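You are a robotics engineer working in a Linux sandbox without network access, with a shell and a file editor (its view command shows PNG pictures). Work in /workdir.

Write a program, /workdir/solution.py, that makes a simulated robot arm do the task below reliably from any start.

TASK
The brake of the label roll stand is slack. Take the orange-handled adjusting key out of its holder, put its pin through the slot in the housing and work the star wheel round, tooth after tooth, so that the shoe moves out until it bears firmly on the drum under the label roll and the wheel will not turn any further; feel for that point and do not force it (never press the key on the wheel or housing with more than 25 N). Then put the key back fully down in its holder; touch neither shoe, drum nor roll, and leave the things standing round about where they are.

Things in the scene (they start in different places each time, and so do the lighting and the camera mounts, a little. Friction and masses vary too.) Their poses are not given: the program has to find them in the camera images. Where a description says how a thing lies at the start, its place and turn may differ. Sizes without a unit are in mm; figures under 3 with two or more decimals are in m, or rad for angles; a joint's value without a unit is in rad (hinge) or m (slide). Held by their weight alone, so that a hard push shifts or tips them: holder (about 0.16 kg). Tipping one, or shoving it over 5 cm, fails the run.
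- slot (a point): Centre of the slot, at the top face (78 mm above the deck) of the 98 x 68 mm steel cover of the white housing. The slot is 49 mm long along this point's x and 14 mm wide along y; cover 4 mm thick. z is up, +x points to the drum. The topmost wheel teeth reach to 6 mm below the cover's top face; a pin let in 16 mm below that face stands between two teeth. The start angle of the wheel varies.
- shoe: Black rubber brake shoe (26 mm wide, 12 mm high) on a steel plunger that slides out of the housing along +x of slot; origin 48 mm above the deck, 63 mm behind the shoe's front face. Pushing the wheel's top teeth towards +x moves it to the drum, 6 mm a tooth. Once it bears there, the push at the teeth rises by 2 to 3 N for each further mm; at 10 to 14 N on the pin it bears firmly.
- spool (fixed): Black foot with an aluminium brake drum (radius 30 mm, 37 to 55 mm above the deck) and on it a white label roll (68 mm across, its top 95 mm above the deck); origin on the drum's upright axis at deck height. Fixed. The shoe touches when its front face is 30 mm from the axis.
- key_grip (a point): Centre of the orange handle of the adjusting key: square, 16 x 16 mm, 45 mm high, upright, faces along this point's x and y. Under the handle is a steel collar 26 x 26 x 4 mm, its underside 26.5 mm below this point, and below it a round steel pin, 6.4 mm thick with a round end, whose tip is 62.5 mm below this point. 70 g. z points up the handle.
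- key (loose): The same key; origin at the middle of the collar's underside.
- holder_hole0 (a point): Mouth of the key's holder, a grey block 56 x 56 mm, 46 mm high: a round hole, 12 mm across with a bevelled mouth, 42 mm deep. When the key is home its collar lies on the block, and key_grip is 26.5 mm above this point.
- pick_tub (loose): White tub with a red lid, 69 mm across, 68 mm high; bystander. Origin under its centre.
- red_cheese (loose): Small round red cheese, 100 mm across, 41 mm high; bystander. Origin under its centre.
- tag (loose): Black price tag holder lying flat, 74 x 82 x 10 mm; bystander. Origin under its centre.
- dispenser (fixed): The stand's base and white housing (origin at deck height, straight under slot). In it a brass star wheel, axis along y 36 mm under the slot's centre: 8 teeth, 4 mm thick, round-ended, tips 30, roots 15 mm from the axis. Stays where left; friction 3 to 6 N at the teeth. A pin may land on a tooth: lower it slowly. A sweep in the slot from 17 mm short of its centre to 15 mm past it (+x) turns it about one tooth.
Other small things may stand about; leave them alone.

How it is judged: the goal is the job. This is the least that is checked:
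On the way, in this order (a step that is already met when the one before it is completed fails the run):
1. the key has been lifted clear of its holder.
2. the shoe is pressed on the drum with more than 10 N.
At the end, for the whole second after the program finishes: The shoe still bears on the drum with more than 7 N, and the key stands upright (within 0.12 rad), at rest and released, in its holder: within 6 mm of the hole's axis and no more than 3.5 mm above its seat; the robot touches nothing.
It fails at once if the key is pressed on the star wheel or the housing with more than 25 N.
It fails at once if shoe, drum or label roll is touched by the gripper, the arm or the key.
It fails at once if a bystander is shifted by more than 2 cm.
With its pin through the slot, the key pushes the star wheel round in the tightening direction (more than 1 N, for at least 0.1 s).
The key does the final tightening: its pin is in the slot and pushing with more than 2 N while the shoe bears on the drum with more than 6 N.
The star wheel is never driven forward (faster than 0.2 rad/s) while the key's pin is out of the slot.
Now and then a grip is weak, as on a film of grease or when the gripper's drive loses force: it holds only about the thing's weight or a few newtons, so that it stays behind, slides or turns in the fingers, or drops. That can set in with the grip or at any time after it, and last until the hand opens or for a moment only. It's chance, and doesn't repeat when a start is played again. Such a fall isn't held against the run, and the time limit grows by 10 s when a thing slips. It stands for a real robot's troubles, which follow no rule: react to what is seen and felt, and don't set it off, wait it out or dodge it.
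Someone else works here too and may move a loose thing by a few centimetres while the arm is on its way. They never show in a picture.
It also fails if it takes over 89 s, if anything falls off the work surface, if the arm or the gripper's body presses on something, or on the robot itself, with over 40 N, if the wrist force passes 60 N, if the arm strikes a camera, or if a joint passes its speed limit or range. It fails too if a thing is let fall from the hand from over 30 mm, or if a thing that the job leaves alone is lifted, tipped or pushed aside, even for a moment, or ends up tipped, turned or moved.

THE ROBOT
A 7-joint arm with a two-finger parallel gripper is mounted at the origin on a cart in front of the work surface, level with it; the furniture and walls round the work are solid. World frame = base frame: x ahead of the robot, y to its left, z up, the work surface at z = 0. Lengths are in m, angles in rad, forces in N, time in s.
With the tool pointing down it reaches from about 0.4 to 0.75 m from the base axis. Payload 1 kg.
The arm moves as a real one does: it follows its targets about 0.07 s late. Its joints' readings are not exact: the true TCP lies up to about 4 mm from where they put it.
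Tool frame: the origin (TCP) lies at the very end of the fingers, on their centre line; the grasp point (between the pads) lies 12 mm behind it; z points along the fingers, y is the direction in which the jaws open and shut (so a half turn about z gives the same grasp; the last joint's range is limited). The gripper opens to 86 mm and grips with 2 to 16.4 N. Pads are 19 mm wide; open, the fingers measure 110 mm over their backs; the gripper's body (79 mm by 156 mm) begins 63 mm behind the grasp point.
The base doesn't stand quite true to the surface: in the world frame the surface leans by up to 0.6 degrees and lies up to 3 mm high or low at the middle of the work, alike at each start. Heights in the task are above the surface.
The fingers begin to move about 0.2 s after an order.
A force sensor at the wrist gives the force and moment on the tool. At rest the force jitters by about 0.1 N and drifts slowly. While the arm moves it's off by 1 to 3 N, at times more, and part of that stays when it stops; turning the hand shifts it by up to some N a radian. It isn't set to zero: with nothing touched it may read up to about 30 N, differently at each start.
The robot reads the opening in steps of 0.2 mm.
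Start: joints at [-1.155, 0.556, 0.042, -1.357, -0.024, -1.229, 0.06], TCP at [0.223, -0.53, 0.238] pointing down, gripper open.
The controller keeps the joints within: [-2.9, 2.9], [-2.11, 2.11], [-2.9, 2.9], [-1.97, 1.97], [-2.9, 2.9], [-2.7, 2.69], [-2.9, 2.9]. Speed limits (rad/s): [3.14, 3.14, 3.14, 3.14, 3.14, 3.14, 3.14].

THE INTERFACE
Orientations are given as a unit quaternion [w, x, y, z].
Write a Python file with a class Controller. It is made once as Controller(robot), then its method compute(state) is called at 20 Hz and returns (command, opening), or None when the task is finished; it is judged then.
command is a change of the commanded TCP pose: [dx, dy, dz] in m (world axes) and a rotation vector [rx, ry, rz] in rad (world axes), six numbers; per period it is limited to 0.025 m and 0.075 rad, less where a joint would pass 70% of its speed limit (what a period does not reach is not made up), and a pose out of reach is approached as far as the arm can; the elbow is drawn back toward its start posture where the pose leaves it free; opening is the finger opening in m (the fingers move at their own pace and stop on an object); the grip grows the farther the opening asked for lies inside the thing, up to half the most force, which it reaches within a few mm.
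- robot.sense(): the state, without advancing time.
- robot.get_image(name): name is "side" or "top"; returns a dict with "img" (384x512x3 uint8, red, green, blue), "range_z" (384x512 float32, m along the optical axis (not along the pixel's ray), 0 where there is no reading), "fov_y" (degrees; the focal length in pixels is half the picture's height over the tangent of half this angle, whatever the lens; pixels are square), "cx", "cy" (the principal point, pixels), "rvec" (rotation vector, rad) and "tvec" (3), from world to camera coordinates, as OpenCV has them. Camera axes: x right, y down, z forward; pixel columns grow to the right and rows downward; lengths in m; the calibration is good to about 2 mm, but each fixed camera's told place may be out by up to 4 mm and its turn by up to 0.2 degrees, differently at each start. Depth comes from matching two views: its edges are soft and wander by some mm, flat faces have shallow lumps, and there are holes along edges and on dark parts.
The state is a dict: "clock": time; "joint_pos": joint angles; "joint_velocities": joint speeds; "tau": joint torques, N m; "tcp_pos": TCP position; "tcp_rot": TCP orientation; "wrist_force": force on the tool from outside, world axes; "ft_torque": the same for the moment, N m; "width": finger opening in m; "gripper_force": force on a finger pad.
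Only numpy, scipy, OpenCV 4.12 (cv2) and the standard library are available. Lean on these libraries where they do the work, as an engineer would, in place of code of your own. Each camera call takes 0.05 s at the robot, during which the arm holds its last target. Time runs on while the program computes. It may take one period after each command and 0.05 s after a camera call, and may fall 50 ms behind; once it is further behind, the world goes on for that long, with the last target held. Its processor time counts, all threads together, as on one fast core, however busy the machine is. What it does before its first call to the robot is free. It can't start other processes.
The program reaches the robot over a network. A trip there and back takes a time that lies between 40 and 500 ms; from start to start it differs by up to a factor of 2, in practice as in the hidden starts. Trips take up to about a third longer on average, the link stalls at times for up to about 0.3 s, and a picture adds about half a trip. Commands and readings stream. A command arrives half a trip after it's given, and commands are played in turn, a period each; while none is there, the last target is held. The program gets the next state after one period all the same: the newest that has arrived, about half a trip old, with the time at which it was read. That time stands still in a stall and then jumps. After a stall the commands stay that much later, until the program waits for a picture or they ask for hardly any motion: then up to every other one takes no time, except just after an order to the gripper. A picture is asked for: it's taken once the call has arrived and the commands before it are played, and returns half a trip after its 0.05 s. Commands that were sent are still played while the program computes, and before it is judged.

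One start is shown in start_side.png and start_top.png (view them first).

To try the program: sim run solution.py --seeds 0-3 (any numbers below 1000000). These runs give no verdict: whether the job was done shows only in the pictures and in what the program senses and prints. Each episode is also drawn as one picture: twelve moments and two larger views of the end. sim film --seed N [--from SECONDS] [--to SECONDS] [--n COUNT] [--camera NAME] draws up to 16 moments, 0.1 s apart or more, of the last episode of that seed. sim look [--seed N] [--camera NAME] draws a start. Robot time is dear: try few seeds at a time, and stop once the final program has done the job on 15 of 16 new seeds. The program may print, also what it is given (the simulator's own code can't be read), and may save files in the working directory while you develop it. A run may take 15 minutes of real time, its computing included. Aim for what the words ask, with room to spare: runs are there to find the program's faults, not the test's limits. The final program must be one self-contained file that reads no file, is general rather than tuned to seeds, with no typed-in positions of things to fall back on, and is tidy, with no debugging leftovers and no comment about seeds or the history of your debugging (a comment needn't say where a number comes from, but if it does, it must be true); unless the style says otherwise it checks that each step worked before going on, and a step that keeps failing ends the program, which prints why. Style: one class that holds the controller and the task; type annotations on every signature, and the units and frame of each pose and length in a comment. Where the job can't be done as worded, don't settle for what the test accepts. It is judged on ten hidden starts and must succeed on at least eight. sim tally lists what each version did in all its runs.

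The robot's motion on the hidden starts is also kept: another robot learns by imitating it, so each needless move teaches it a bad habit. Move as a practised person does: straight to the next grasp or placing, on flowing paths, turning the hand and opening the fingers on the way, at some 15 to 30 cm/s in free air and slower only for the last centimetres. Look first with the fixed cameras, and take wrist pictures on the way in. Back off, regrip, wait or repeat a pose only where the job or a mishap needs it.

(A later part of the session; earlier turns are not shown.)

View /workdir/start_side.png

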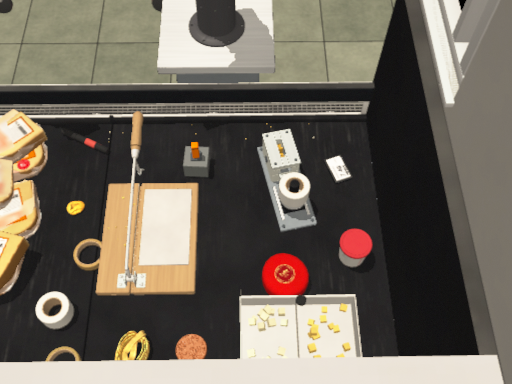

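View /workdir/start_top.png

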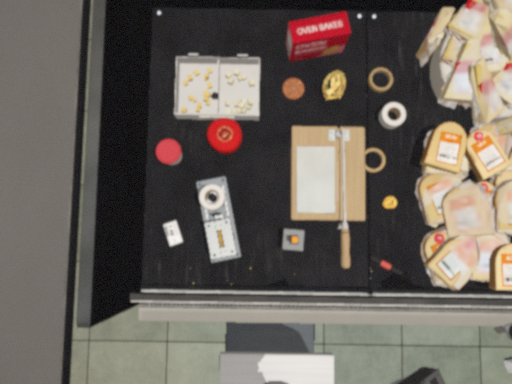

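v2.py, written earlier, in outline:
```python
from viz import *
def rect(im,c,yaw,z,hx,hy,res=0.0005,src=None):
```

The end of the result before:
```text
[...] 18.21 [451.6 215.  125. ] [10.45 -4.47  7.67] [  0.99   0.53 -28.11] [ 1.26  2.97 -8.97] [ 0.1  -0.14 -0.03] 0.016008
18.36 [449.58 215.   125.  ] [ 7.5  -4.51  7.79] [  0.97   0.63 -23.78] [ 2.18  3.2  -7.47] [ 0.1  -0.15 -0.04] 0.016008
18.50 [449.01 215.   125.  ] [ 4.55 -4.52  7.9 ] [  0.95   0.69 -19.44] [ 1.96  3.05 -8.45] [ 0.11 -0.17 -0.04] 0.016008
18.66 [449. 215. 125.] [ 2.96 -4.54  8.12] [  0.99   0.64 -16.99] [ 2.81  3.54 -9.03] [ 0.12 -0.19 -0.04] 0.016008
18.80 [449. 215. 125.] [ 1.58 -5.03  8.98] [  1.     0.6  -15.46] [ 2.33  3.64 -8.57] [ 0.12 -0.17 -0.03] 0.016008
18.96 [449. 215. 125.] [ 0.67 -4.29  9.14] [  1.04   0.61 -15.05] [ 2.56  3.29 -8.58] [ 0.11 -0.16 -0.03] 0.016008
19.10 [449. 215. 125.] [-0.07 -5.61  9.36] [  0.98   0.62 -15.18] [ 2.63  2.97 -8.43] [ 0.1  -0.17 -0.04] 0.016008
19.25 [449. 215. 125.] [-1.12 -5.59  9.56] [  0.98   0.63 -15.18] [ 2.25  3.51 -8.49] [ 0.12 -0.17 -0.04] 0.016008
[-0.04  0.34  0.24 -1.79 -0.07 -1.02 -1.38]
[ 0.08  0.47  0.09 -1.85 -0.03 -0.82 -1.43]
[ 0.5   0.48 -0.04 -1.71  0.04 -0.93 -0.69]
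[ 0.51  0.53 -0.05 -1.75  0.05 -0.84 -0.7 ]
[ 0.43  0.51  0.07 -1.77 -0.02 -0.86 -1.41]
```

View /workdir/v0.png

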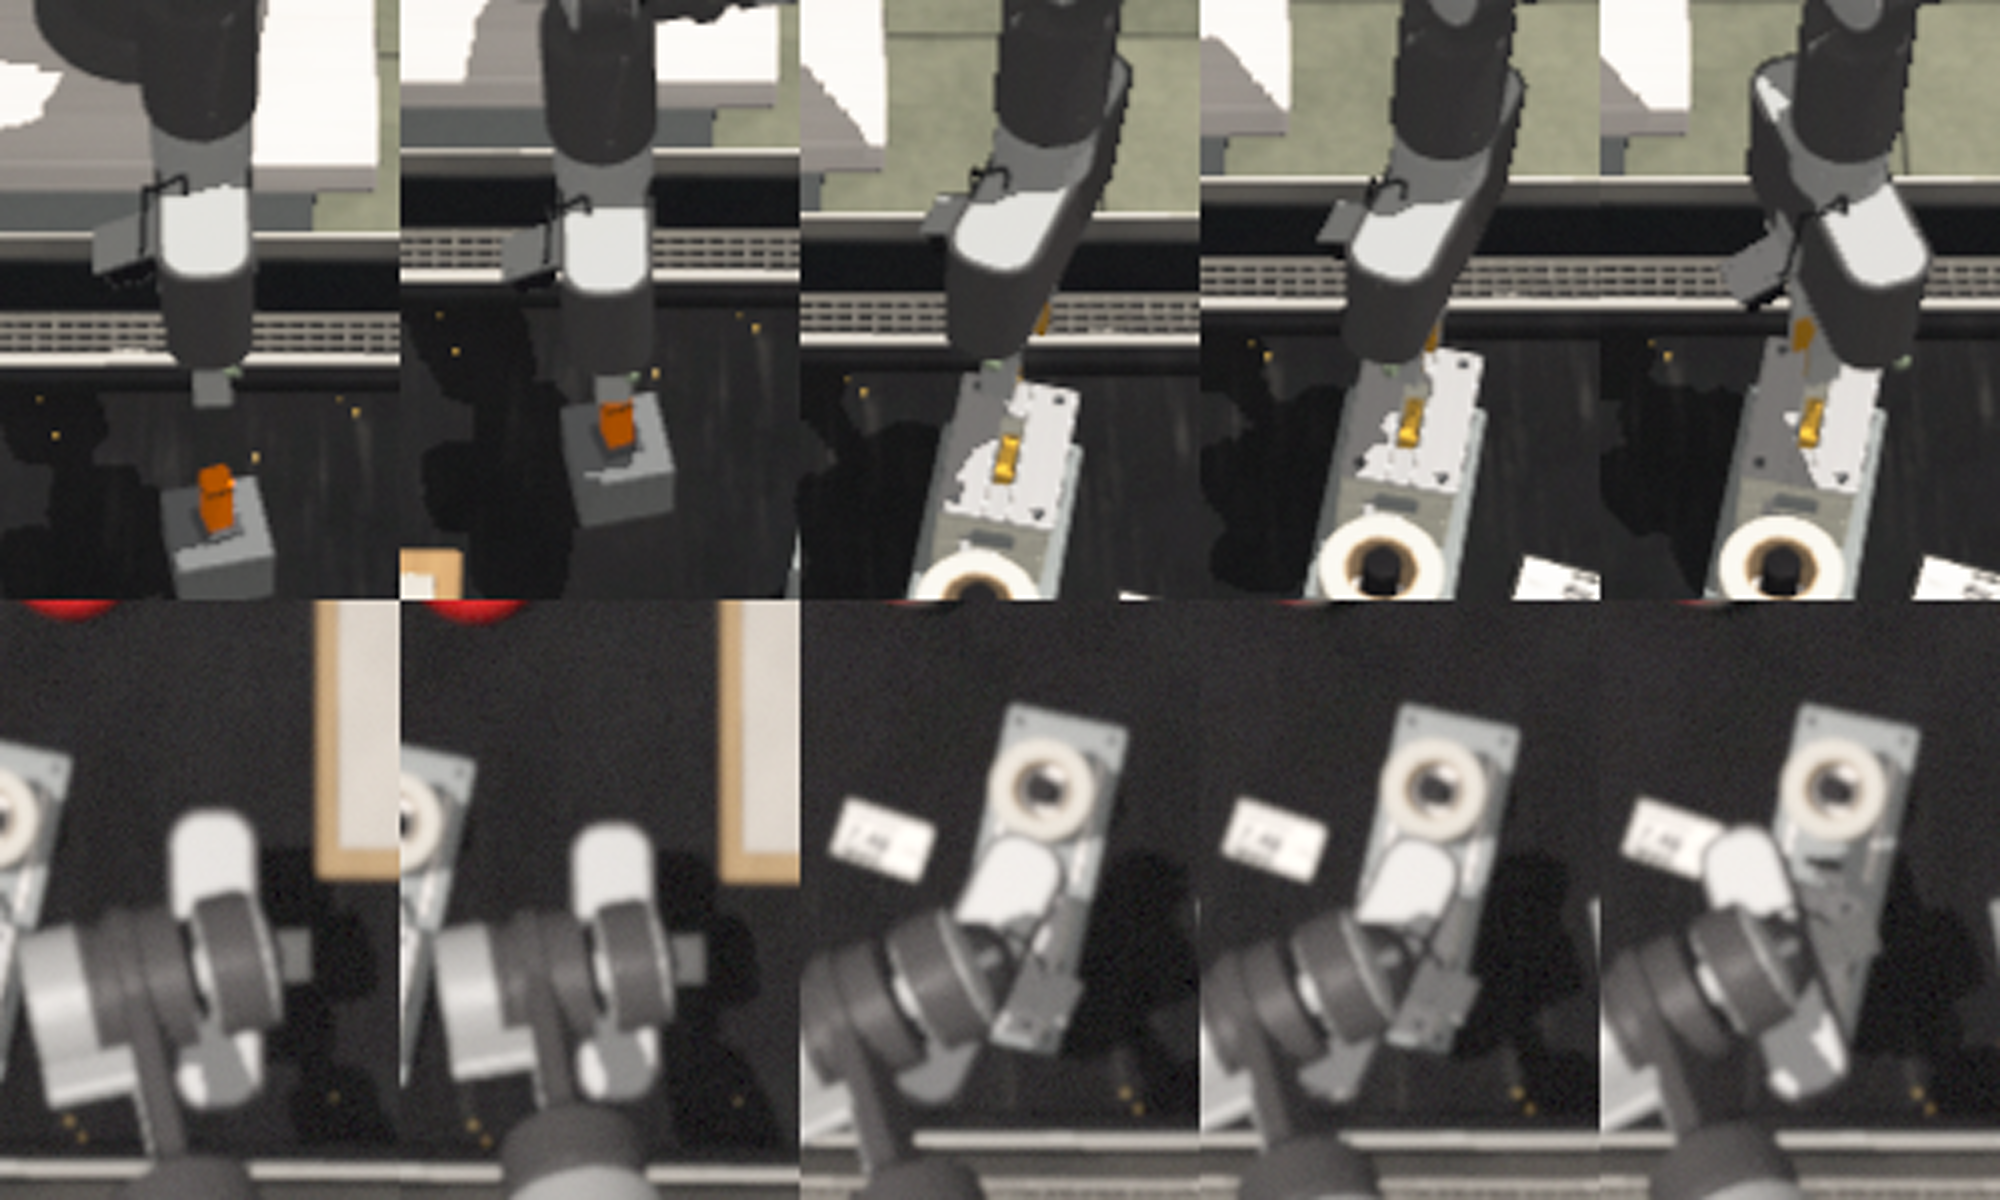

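```bash
cd /workdir; cat > per.py <<'E'
import numpy as np, cv2
from scipy.optimize import least_squares
from scipy.special import expit
def focal(v): return v['img'].shape[0]/2/np.tan(np.radians(v['fov_y'])/2)
def ext(v): return cv2.Rodrigues(np.asarray(v['rvec'],float))[0], np.asarray(v['tvec'],float)
def project(v,P):
    R,t=ext(v); c=np.asarray(P)@R.T+t
    return c[...,:2]/c[...,2:]*focal(v)+[v['cx'],v['cy']]
def eye(v):
    R,t=ext(v); return -R.T@t
def rays(v,px):
    R,t=ext(v); d=(np.asarray(px,float)-[v['cx'],v['cy']])/focal(v)
    return np.concatenate([d,np.ones_like(d[...,:1])],-1)@R
def onplane(v,px,z):
    e=eye(v); d=rays(v,px); return e+d*((z-e[2])/d[...,2:])
def rz(a): return np.array([[np.cos(a),-np.sin(a),0],[np.sin(a),np.cos(a),0],[0,0,1]])
def rect(pose,hx,hy,z,at=(0,0)):
    c=np.array([[hx,hy,0],[-hx,hy,0],[-hx,-hy,0],[hx,-hy,0]])+[at[0],at[1],0]
    return c@rz(pose[2]).T+[pose[0],pose[1],z]
def box(v,pose,h,z0,z1):
    lo,hi=rect(pose,h,h,z0),rect(pose,h,h,z1)
    return [np.array([hi[i],lo[i],lo[(i+1)%4],hi[(i+1)%4]]) for i in range(4)],hi
def cover(v,poly,px,blur):
    q=project(v,poly); e=np.roll(q,-1,0)-q
    n=np.stack([e[:,1],-e[:,0]],1)/(np.linalg.norm(e,axis=1)[:,None]+1e-9)
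    return q,n
E
cat > per.py <<'E'
import numpy as np, cv2
from scipy.optimize import least_squares
from scipy.special import ndtr
def prep(v):
    v=dict(v); v['R']=cv2.Rodrigues(np.asarray(v['rvec'],float))[0]; v['f']=v['img'].shape[0]/2/np.tan(np.radians(v['fov_y'])/2)
    v['eye']=-v['R'].T@v['tvec']; v['c']=np.array([v['cx'],v['cy']]); return v
def project(v,P):
    c=(np.asarray(P)-v['eye'])@v['R'].T
    return c[...,:2]/c[...,2:]*v['f']+v['c']
def rays(v,px):
    d=(np.asarray(px,float)-v['c'])/v['f']
    return np.concatenate([d,np.ones_like(d[...,:1])],-1)@v['R']
def onplane(v,px,z):
    d=rays(v,px); return v['eye']+d*((z-v['eye'][2])/d[...,2:])
def rz(a): return np.array([[np.cos(a),-np.sin(a),0],[np.sin(a),np.cos(a),0],[0,0,1]])
def rect(pose,hx,hy,z,at=(0,0)):
    c=np.array([[hx,hy,0],[-hx,hy,0],[-hx,-hy,0],[hx,-hy,0]])+[at[0],at[1],0]
    return c@rz(pose[2]).T+[pose[0],pose[1],z]
def walls(pose,h,z0,z1):
    lo,hi=rect(pose,h,h,z0),rect(pose,h,h,z1)
    return [np.array([hi[i],lo[i],lo[(i+1)%4],hi[(i+1)%4]]) for i in range(4)]
def shade(v,quad,px,blur):
    """share of each pixel covered by a quad (zero if it faces away)"""
    q=project(v,quad); e=q[[1,2,3,0]]-q
    n=np.stack([e[:,1],-e[:,0]],1)/(np.hypot(e[:,0],e[:,1])[:,None]+1e-9)
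    s=ndtr((px@n.T-(q*n).sum(1))/blur)
    return np.maximum(s[:,0]+s[:,2]-1,0)*np.maximum(s[:,1]+s[:,3]-1,0)
def window(v,pts,margin):
    m=np.zeros(v['img'].shape[:2],np.uint8)
    hull=cv2.convexHull(project(v,pts).round().astype(np.int32)); cv2.fillConvexPoly(m,hull,1)
    if margin: m=cv2.dilate(m,np.ones((2*margin+1,)*2,np.uint8))
    return cv2.findNonZero(m)[:,0]
def fit(v,px,val,faces,pose,blur):
    def res(p):
        A=np.stack([np.ones(len(px))]+[shade(v,f,px,blur) for f in faces(p)],1)
        c=np.linalg.solve(A.T@A+1e-3*np.eye(A.shape[1]),A.T@val)
        return (A@c-val).ravel()
    r=least_squares(res,pose,x_scale=[.001,.001,.05],diff_step=None,xtol=1e-4,ftol=1e-3,max_nfev=20)
    return r.x,1-2*r.cost/((val-val.mean(0))**2).sum()
def heightmap(v,res=.004):
    z=v['range_z']; ys,xs=np.nonzero(z); P=v['eye']+rays(v,np.stack([xs,ys],1))*z[ys,xs,None]
    ij=((P[:,:2]-[.3,-.5])/res).astype(int); ok=(ij>=0).all(1)&(ij<[125,250]).all(1)
    k=ij[ok,0]*250+ij[ok,1]
    s=np.bincount(k,P[ok,2],125*250).reshape(125,250); n=np.bincount(k,minlength=125*250).reshape(125,250).astype(float)
    return (cv2.GaussianBlur(s,(0,0),1)/(cv2.GaussianBlur(n,(0,0),1)+1e-6)).astype(np.float32)
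def coarse_stand(v):
    H=heightmap(v); g=(np.indices((57,57)).transpose(1,2,0)-28)*.004; best=(9,)
    for yaw in np.radians(np.arange(-180,180,8)):
        q=g@rz(yaw)[:2,:2]+[.05,0]
        T=np.where((abs(q)<[.049,.034]).all(-1),.078,np.where(np.hypot(q[...,0]-.113,q[...,1])<.034,.09,0)).astype(np.float32)
        M=((abs(q[...,0]-.05)<.11)&(abs(q[...,1])<.05)).astype(np.float32)
        r=cv2.matchTemplate(cv2.copyMakeBorder(H,28,28,28,28,cv2.BORDER_CONSTANT),T,cv2.TM_SQDIFF,mask=M)/M.sum()
        lo,_,at,_=cv2.minMaxLoc(r)
        if lo<best[0]: best=(lo,*(np.array([.3,-.5])+(np.array(at[::-1])+.5)*.004-.05*rz(yaw)[:2,0]),yaw)
    return np.array(best[1:]),np.sqrt(best[0])
def cover_faces(p):
    return [rect(p,.0245,.007,.078)]+[rect(p,.003,.003,.078,(a*.040,b*.025)) for a in(-1,1) for b in(-1,1)]
def fine_stand(v,pose,blur):
    for b in (2.2,blur):
        px=window(v,rect(pose,.045,.030,.078),0)
        img=v['img'][...,2].astype(np.float32)
        if b>blur: img=cv2.GaussianBlur(img,(0,0),np.sqrt(b*b-blur*blur))
        pose,q=fit(v,px,img[px[:,1],px[:,0]],cover_faces,pose,b)
    return pose,q
E
cat > t1.py <<'E'
from per import *
import pickle,glob,time
from v2 import rect as rr
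np.set_printoptions(precision=2,suppress=True)
rows=[]
for fn in sorted(glob.glob('data/c*.pkl')):
    d=pickle.load(open(fn,'rb')); t=time.time()
    top,side=prep(d['top']),prep(d['side'])
    p,e=coarse_stand(top); t1=time.time()-t
    a,qa=fine_stand(top,p,1.1); b,qb=fine_stand(side,a,.6)
    s=[1e3,1e3,57.3]
    print(p*s,e,a*s,qa,b*s,qb,t1,time.time()-t)
    rows.append(np.hstack([rr(top,a,a[2],.078,.06,.04,.00025),rr(side,b,b[2],.078,.06,.04,.00025)]))
m=np.mean(rows,0).astype(np.uint8); rows=[m]+rows[:3]
for r in rows: r[160]=0; r[:,240]=0; r[:,721]=0
cv2.imwrite('v0.png',np.vstack(rows)[...,::-1])
E
python t1.py
```

View /workdir/v0.png

```text
[481.09 207.6   12.  ] 0.02464212469385382 [476.88 201.04  14.4 ] 0.9493944722603301 [478.09 202.41  14.39] 0.9132480201059519 0.7505030632019043 0.8056864738464355
[509.55 168.61  36.  ] 0.022893776528165138 [507.3  162.99  36.02] 0.9551399182293218 [509.3  157.51  35.99] 0.7066810637979115 0.7074258327484131 0.7687749862670898
[485.55 200.61  36.  ] 0.023698627386815063 [482.96 198.49  32.57] 0.952626182011682 [483.26 201.52  32.24] 0.9339685611473059 0.71305251121521 0.7530732154846191
[453.09 220.4  -12.  ] 0.025291933080833263 [450.42 219.24 -12.29] 0.9538534402199208 [443.51 221.89 -11.94] 0.8473017543664143 0.7194962501525879 0.7620553970336914
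[459.02 164.9   20.  ] 0.022238393389454117 [458.48 164.07  18.18] 0.9534052888344875 [459.88 160.19  18.41] 0.9446924664061817 0.7339212894439697 0.773421049118042
[431.02 112.9   20.  ] 0.023133159612301436 [433.72 107.63   5.7 ] 0.4680851483857946 [431.55 105.06   3.8 ] 0.33701986373370696 0.7216694355010986 0.8024430274963379
```

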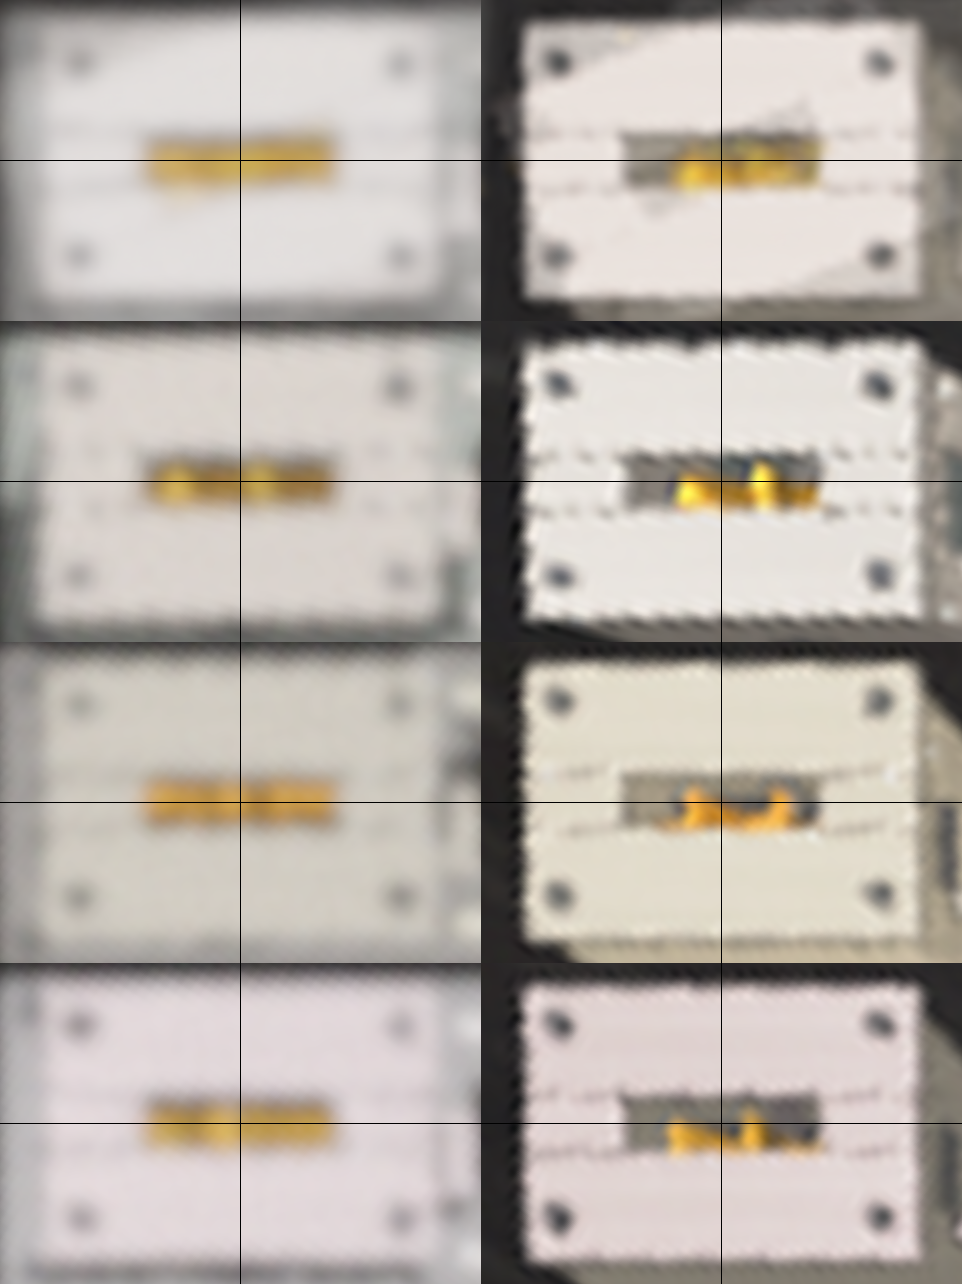

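```bash
cd /workdir; python - <<'E'
s=open('per.py').read()
s=s[:s.index('def heightmap')]
s+='''
def heights(v,P):
    px=project(v,P).round().astype(int); h,w=v['range_z'].shape
    z=v['range_z'][px[...,1].clip(0,h-1),px[...,0].clip(0,w-1)]
    return np.where(z>0,v['eye'][2]+rays(v,px)[...,2]*z,np.nan)
def grid(pose,hx,hy,z,step):
    a,b=np.meshgrid(np.arange(-hx,hx+step/2,step),np.arange(-hy,hy+step/2,step))
    return np.stack([a,b,0*a],-1)@rz(pose[2]).T+[pose[0],pose[1],z]
def sample(v,img,P):
    uv=project(v,P).astype(np.float32); return cv2.remap(img,uv[...,0],uv[...,1],cv2.INTER_LINEAR)
def blobs(v,mask,lo,hi):
    n,l,s,c=cv2.connectedComponentsWithStats(mask.astype(np.uint8)); return [c[i] for i in range(1,n) if lo<=s[i,4]<=hi]
def coarse_stand(v):
    q=grid((0,0,0),.11,.05,0,.01).reshape(-1,3)+[.05,0,0]
    T=np.where((abs(q[:,:2])<[.049,.034]).all(-1),.078,np.where(np.hypot(q[:,0]-.113,q[:,1])<.034,.09,0.01))
    q[:,2]=.078
    im=v['img'].astype(np.float32); best=(9,)
    for c in blobs(v,cv2.blur((im[...,1]-im[...,2]),(3,3))>35,25,200):
        p=onplane(v,c,.078)
        if not abs(heights(v,p+[[.02,0,0],[-.02,0,0],[0,.02,0],[0,-.02,0]])-.078).clip(0,1)[0]<9 and False: continue
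        yaws=np.radians(np.arange(-180,180,6))
        P=np.array([q@rz(a).T for a in yaws])+[p[0],p[1],0]
        e=np.nan_to_num(abs(heights(v,P)-T),nan=.03).mean(1)
        if e.min()<best[0]: best=(e.min(),p[0],p[1],yaws[e.argmin()])
    return np.array(best[1:]),best[0]
def cover_faces(p):
    return [rect(p,.0245,.007,.078)]+[rect(p,.003,.003,.078,(a*.040,b*.024)) for a in(-1,1) for b in(-1,1)]
def fine_stand(v,pose,blur):
    blue=v['img'][...,2].astype(np.float32); st=.002
    g=abs(grid((0,0,0),.046,.030,0,st)[...,:2])
    T=cv2.GaussianBlur(1-((g<[.0245,.007]).all(-1)|(abs(g-[.04,.024])<.0035).all(-1)).astype(np.float32),(0,0),1)
    best=(-1,)
    for a in pose[2]+np.radians(np.arange(-16,17,4)):
        P=grid((pose[0],pose[1],a),.046+.016,.030+.016,.078,st)
        _,sc,_,at=cv2.minMaxLoc(cv2.matchTemplate(sample(v,blue,P),T,cv2.TM_CCOEFF_NORMED))
        if sc>best[0]: best=(sc,*P[at[1]+T.shape[0]//2,at[0]+T.shape[1]//2,:2],a)
    pose=np.array(best[1:])
    px=window(v,rect(pose,.044,.029,.078),0)
    return fit(v,px,blue[px[:,1],px[:,0]],cover_faces,pose,blur)
def orange(v):
    im=v['img'].astype(np.float32); return (im[...,0]>2.5*im[...,2]+30)&(im[...,0]>1.2*im[...,1])&(im[...,1]>.2*im[...,0])
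def coarse_key(v,top,slot):
    q=grid((0,0,0),.045,.045,.046,.005).reshape(-1,3); r=np.hypot(q[:,0],q[:,1]); m=((r>.013)&(r<.024))|((r>.043)&(r<.05))
    q=q[m]; T=np.where(r[m]<.03,.046,0.005); out=[]
    for c in blobs(v,orange(v),30,250):
        p=onplane(v,c,.073)
        out.append((np.nan_to_num(abs(heights(top,q+[p[0],p[1],0])-T),nan=.03).mean(),p[0],p[1]))
    out.sort(); print('   ',np.array(out[:3]).ravel()*1e3)
    return np.array(out[0][1:])
def key_faces(p): return [rect(p,.008,.008,.095)]+walls(p,.008,.05,.095)
def fit_key(v,xy,blur):
    im=v['img'].astype(np.float32); ch=im[...,0]-im[...,2]
    p=(*xy,0); px=window(v,np.vstack(walls(p,.008,.05,.095)),5)
    return max((fit(v,px,ch[px[:,1],px[:,0]],key_faces,np.array([*xy,a]),blur) for a in (-.5,0,.5)),key=lambda r:r[1])
def holder_faces(p): return [rect(p,.028,.028,.046)]+walls(p,.028,0,.046)
def fit_holder(v,xy,blur):
    p=(*xy,0); px=window(v,np.vstack(walls(p,.031,0,.046)),3)
    skip=cv2.convexHull(project(v,np.vstack(walls(p,.017,.046,.05)+walls(p,.012,.05,.1))).astype(np.float32))
    px=px[[cv2.pointPolygonTest(skip,(float(a),float(b)),False)<0 for a,b in px]]
    return max((fit(v,px,v['img'][px[:,1],px[:,0],2].astype(float),holder_faces,np.array([*xy,a]),blur) for a in (-.5,0,.5)),key=lambda r:r[1])
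'''
open('per.py','w').write(s)
E
cat > t1.py <<'E'
from per import *
import pickle,glob,time
np.set_printoptions(precision=2,suppress=True)
for fn in sorted(glob.glob('data/c*.pkl')):
  for sfx in ('','2'):
    d=pickle.load(open(fn,'rb')); t=time.time()
    top,side=prep(d['top'+sfx]),prep(d['side'+sfx])
    p,e=coarse_stand(top); t1=time.time()-t
    a,qa=fine_stand(top,p,1.1); b,qb=fine_stand(side,a,.6)
    s=[1e3,1e3,57.3]
    print(p*s,'%.3f'%e,a*s,'%.2f'%qa,b*s,'%.2f'%qb,'%.2f %.2f'%(t1,time.time()-t),(b-a)*s)
    k=coarse_key(side,top,a)
    for f in(fit_key,fit_holder):
      t=time.time(); ks,q1=f(side,k,.6); kt,q2=f(top,k+(a-b)[:2],1.1)
      print('     ',kt*s,'%.3f'%q2,ks*s,'%.3f'%q1,(ks-kt)*s,'%.2f'%(time.time()-t))
E
python t1.py
```

```text
[475.04 199.86  12.  ] 0.012 [476.84 201.03  14.33] 0.96 [478.07 202.44  14.39] 0.93 0.03 0.08 [1.23 1.41 0.06]
    [   6.01  466.04  -38.26   14.36  926.02 -157.4    19.5   781.94  182.72]
      [464.14 -41.44   9.39] 0.993 [468.1  -38.4   10.79] 0.956 [3.97 3.04 1.39] 0.06
      [463.81 -40.05  -2.22] 0.920 [467.82 -37.8   -1.95] 0.925 [4.01 2.25 0.27] 0.09
[475.4  199.88  12.  ] 0.013 [476.86 201.03  14.26] 0.96 [478.07 202.44  14.39] 0.93 0.02 0.08 [1.21 1.41 0.13]
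    [   6.2   466.04  -38.26   15.24  926.58 -157.78   21.36  781.92  182.57]
      [464.15 -41.5    9.06] 0.993 [468.1  -38.39  10.73] 0.956 [3.95 3.1  1.67] 0.06
      [463.82 -40.12  -2.18] 0.919 [467.83 -37.79  -1.95] 0.925 [4.02 2.33 0.23] 0.09
[507.11 162.84  36.  ] 0.012 [507.32 162.97  35.95] 0.96 [509.12 157.59  36.04] 0.92 0.02 0.07 [ 1.8  -5.39  0.09]
    [   7.58  452.21 -103.68   17.54  922.13 -162.91   17.65  775.56  108.68]
      [451.45 -96.97  -8.9 ] 0.991 [ 453.7  -103.23   -9.42] 0.954 [ 2.25 -6.26 -0.53] 0.05
      [451.21 -98.71  -6.08] 0.976 [ 453.26 -103.34   -5.74] 0.989 [ 2.05 -4.63  0.35] 0.11
[507.11 162.84  36.  ] 0.012 [507.3  162.96  35.98] 0.96 [509.12 157.58  36.04] 0.92 0.02 0.07 [ 1.82 -5.38  0.06]
    [   7.77  452.21 -103.68   17.43  921.85 -162.71   18.35  775.46  108.77]
      [451.43 -96.99  -9.5 ] 0.991 [ 453.7  -103.23   -9.36] 0.954 [ 2.27 -6.24  0.14] 0.05
      [451.2  -98.75  -6.  ] 0.976 [ 453.27 -103.34   -5.72] 0.989 [ 2.07 -4.59  0.28] 0.11
[483.37 197.75  30.  ] 0.011 [482.96 198.48  32.35] 0.96 [483.31 201.53  32.27] 0.95 0.03 0.08 [ 0.35  3.04 -0.08]
    [   4.41  488.49   57.81   15.22  924.62 -164.17   15.96  778.67   78.55]
      [489.42  54.42   0.72] 0.991 [489.83  57.71   2.04] 0.967 [0.41 3.3  1.32] 0.05
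      [489.1   54.83  10.9 ] 0.959 [489.15  58.15  11.01] 0.993 [0.05 3.31 0.11] 0.12
[483.28 197.8   36.  ] 0.012 [482.95 198.46  32.32] 0.96 [483.28 201.52  32.25] 0.94 0.03 0.07 [ 0.33  3.06 -0.07]
    [   4.61  488.57   57.89   15.12  925.32 -164.53   15.91  778.64   78.7 ]
      [489.42  54.43   1.06] 0.990 [489.82  57.73   1.98] 0.966 [0.4  3.3  0.91] 0.05
      [489.1   54.84  10.9 ] 0.959 [489.15  58.14  11.  ] 0.993 [0.05 3.3  0.1 ] 0.12
[449.26 218.13 -12.  ] 0.012 [450.39 219.23 -12.26] 0.96 [443.35 221.89 -11.87] 0.92 0.03 0.08 [-7.05  2.66  0.39]
    [   7.95  460.21   57.96    9.81  919.85 -158.32   16.96  612.69 -292.63]
      [467.41  54.05  15.73] 0.989 [461.58  57.65  16.72] 0.964 [-5.82  3.6   0.99] 0.07
      [467.07  55.48  12.14] 0.969 [460.93  58.39  12.43] 0.981 [-6.14  2.91  0.29] 0.11
[450.24 217.82 -12.  ] 0.012 [450.43 219.22 -12.24] 0.96 [443.35 221.89 -11.87] 0.92 0.03 0.08 [-7.09  2.67  0.37]
    [   7.69  460.01   57.99    9.65  920.07 -158.44   17.33  612.69 -292.63]
      [467.43  54.02  15.71] 0.989 [461.59  57.64  16.76] 0.964 [-5.85  3.62  1.05] 0.07
      [467.04  55.5   12.14] 0.969 [460.93  58.38  12.44] 0.981 [-6.12  2.88  0.3 ] 0.11
[458.86 163.72  18.  ] 0.013 [458.46 164.07  18.06] 0.96 [459.88 160.21  18.21] 0.95 0.03 0.08 [ 1.42 -3.86  0.15]
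    [   7.37  447.04    9.26   15.22  776.54  141.23   28.57  646.32 -412.17]
      [446.31  14.06  12.21] 0.992 [449.77   9.06   8.78] 0.969 [ 3.47 -5.   -3.44] 0.05
      [445.07  12.82  -2.56] 0.984 [448.91   9.38  -2.03] 0.991 [ 3.84 -3.45  0.54] 0.09
[459.06 163.7   18.  ] 0.013 [458.47 164.08  18.03] 0.96 [459.88 160.21  18.21] 0.95 0.03 0.08 [ 1.41 -3.87  0.18]
    [   6.89  447.04    9.25   15.56  776.5   141.09   28.47  646.32 -412.17]
      [446.31  14.05  11.97] 0.992 [449.77   9.06   8.78] 0.969 [ 3.46 -4.99 -3.19] 0.05
      [445.07  12.84  -2.57] 0.984 [448.9    9.38  -2.02] 0.991 [ 3.83 -3.46  0.55] 0.09
[436.78 107.03  24.  ] 0.015 [435.53 106.56  25.33] 0.95 [432.87 105.04  25.27] 0.95 0.03 0.07 [-2.66 -1.52 -0.06]
    [   7.88  446.97  -87.11   17.55  735.07  141.96   20.33  923.8  -163.82]
      [450.31 -83.7   -5.  ] 0.983 [449.59 -86.74  -0.95] 0.943 [-0.72 -3.04  4.05] 0.06
      [449.66 -86.29  -2.14] 0.970 [449.12 -86.75  -2.03] 0.984 [-0.54 -0.47  0.11] 0.10
[436.78 107.03  24.  ] 0.014 [435.54 106.54  25.37] 0.94 [432.87 105.04  25.27] 0.95 0.03 0.07 [-2.67 -1.51 -0.09]
    [   6.65  446.97  -87.11   15.83  735.01  142.13   20.26  923.87 -163.89]
      [450.34 -83.66  -4.71] 0.983 [449.58 -86.75  -1.11] 0.942 [-0.76 -3.09  3.6 ] 0.06
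      [449.66 -86.26  -2.09] 0.970 [449.12 -86.76  -2.02] 0.984 [-0.54 -0.5   0.07] 0.09
```

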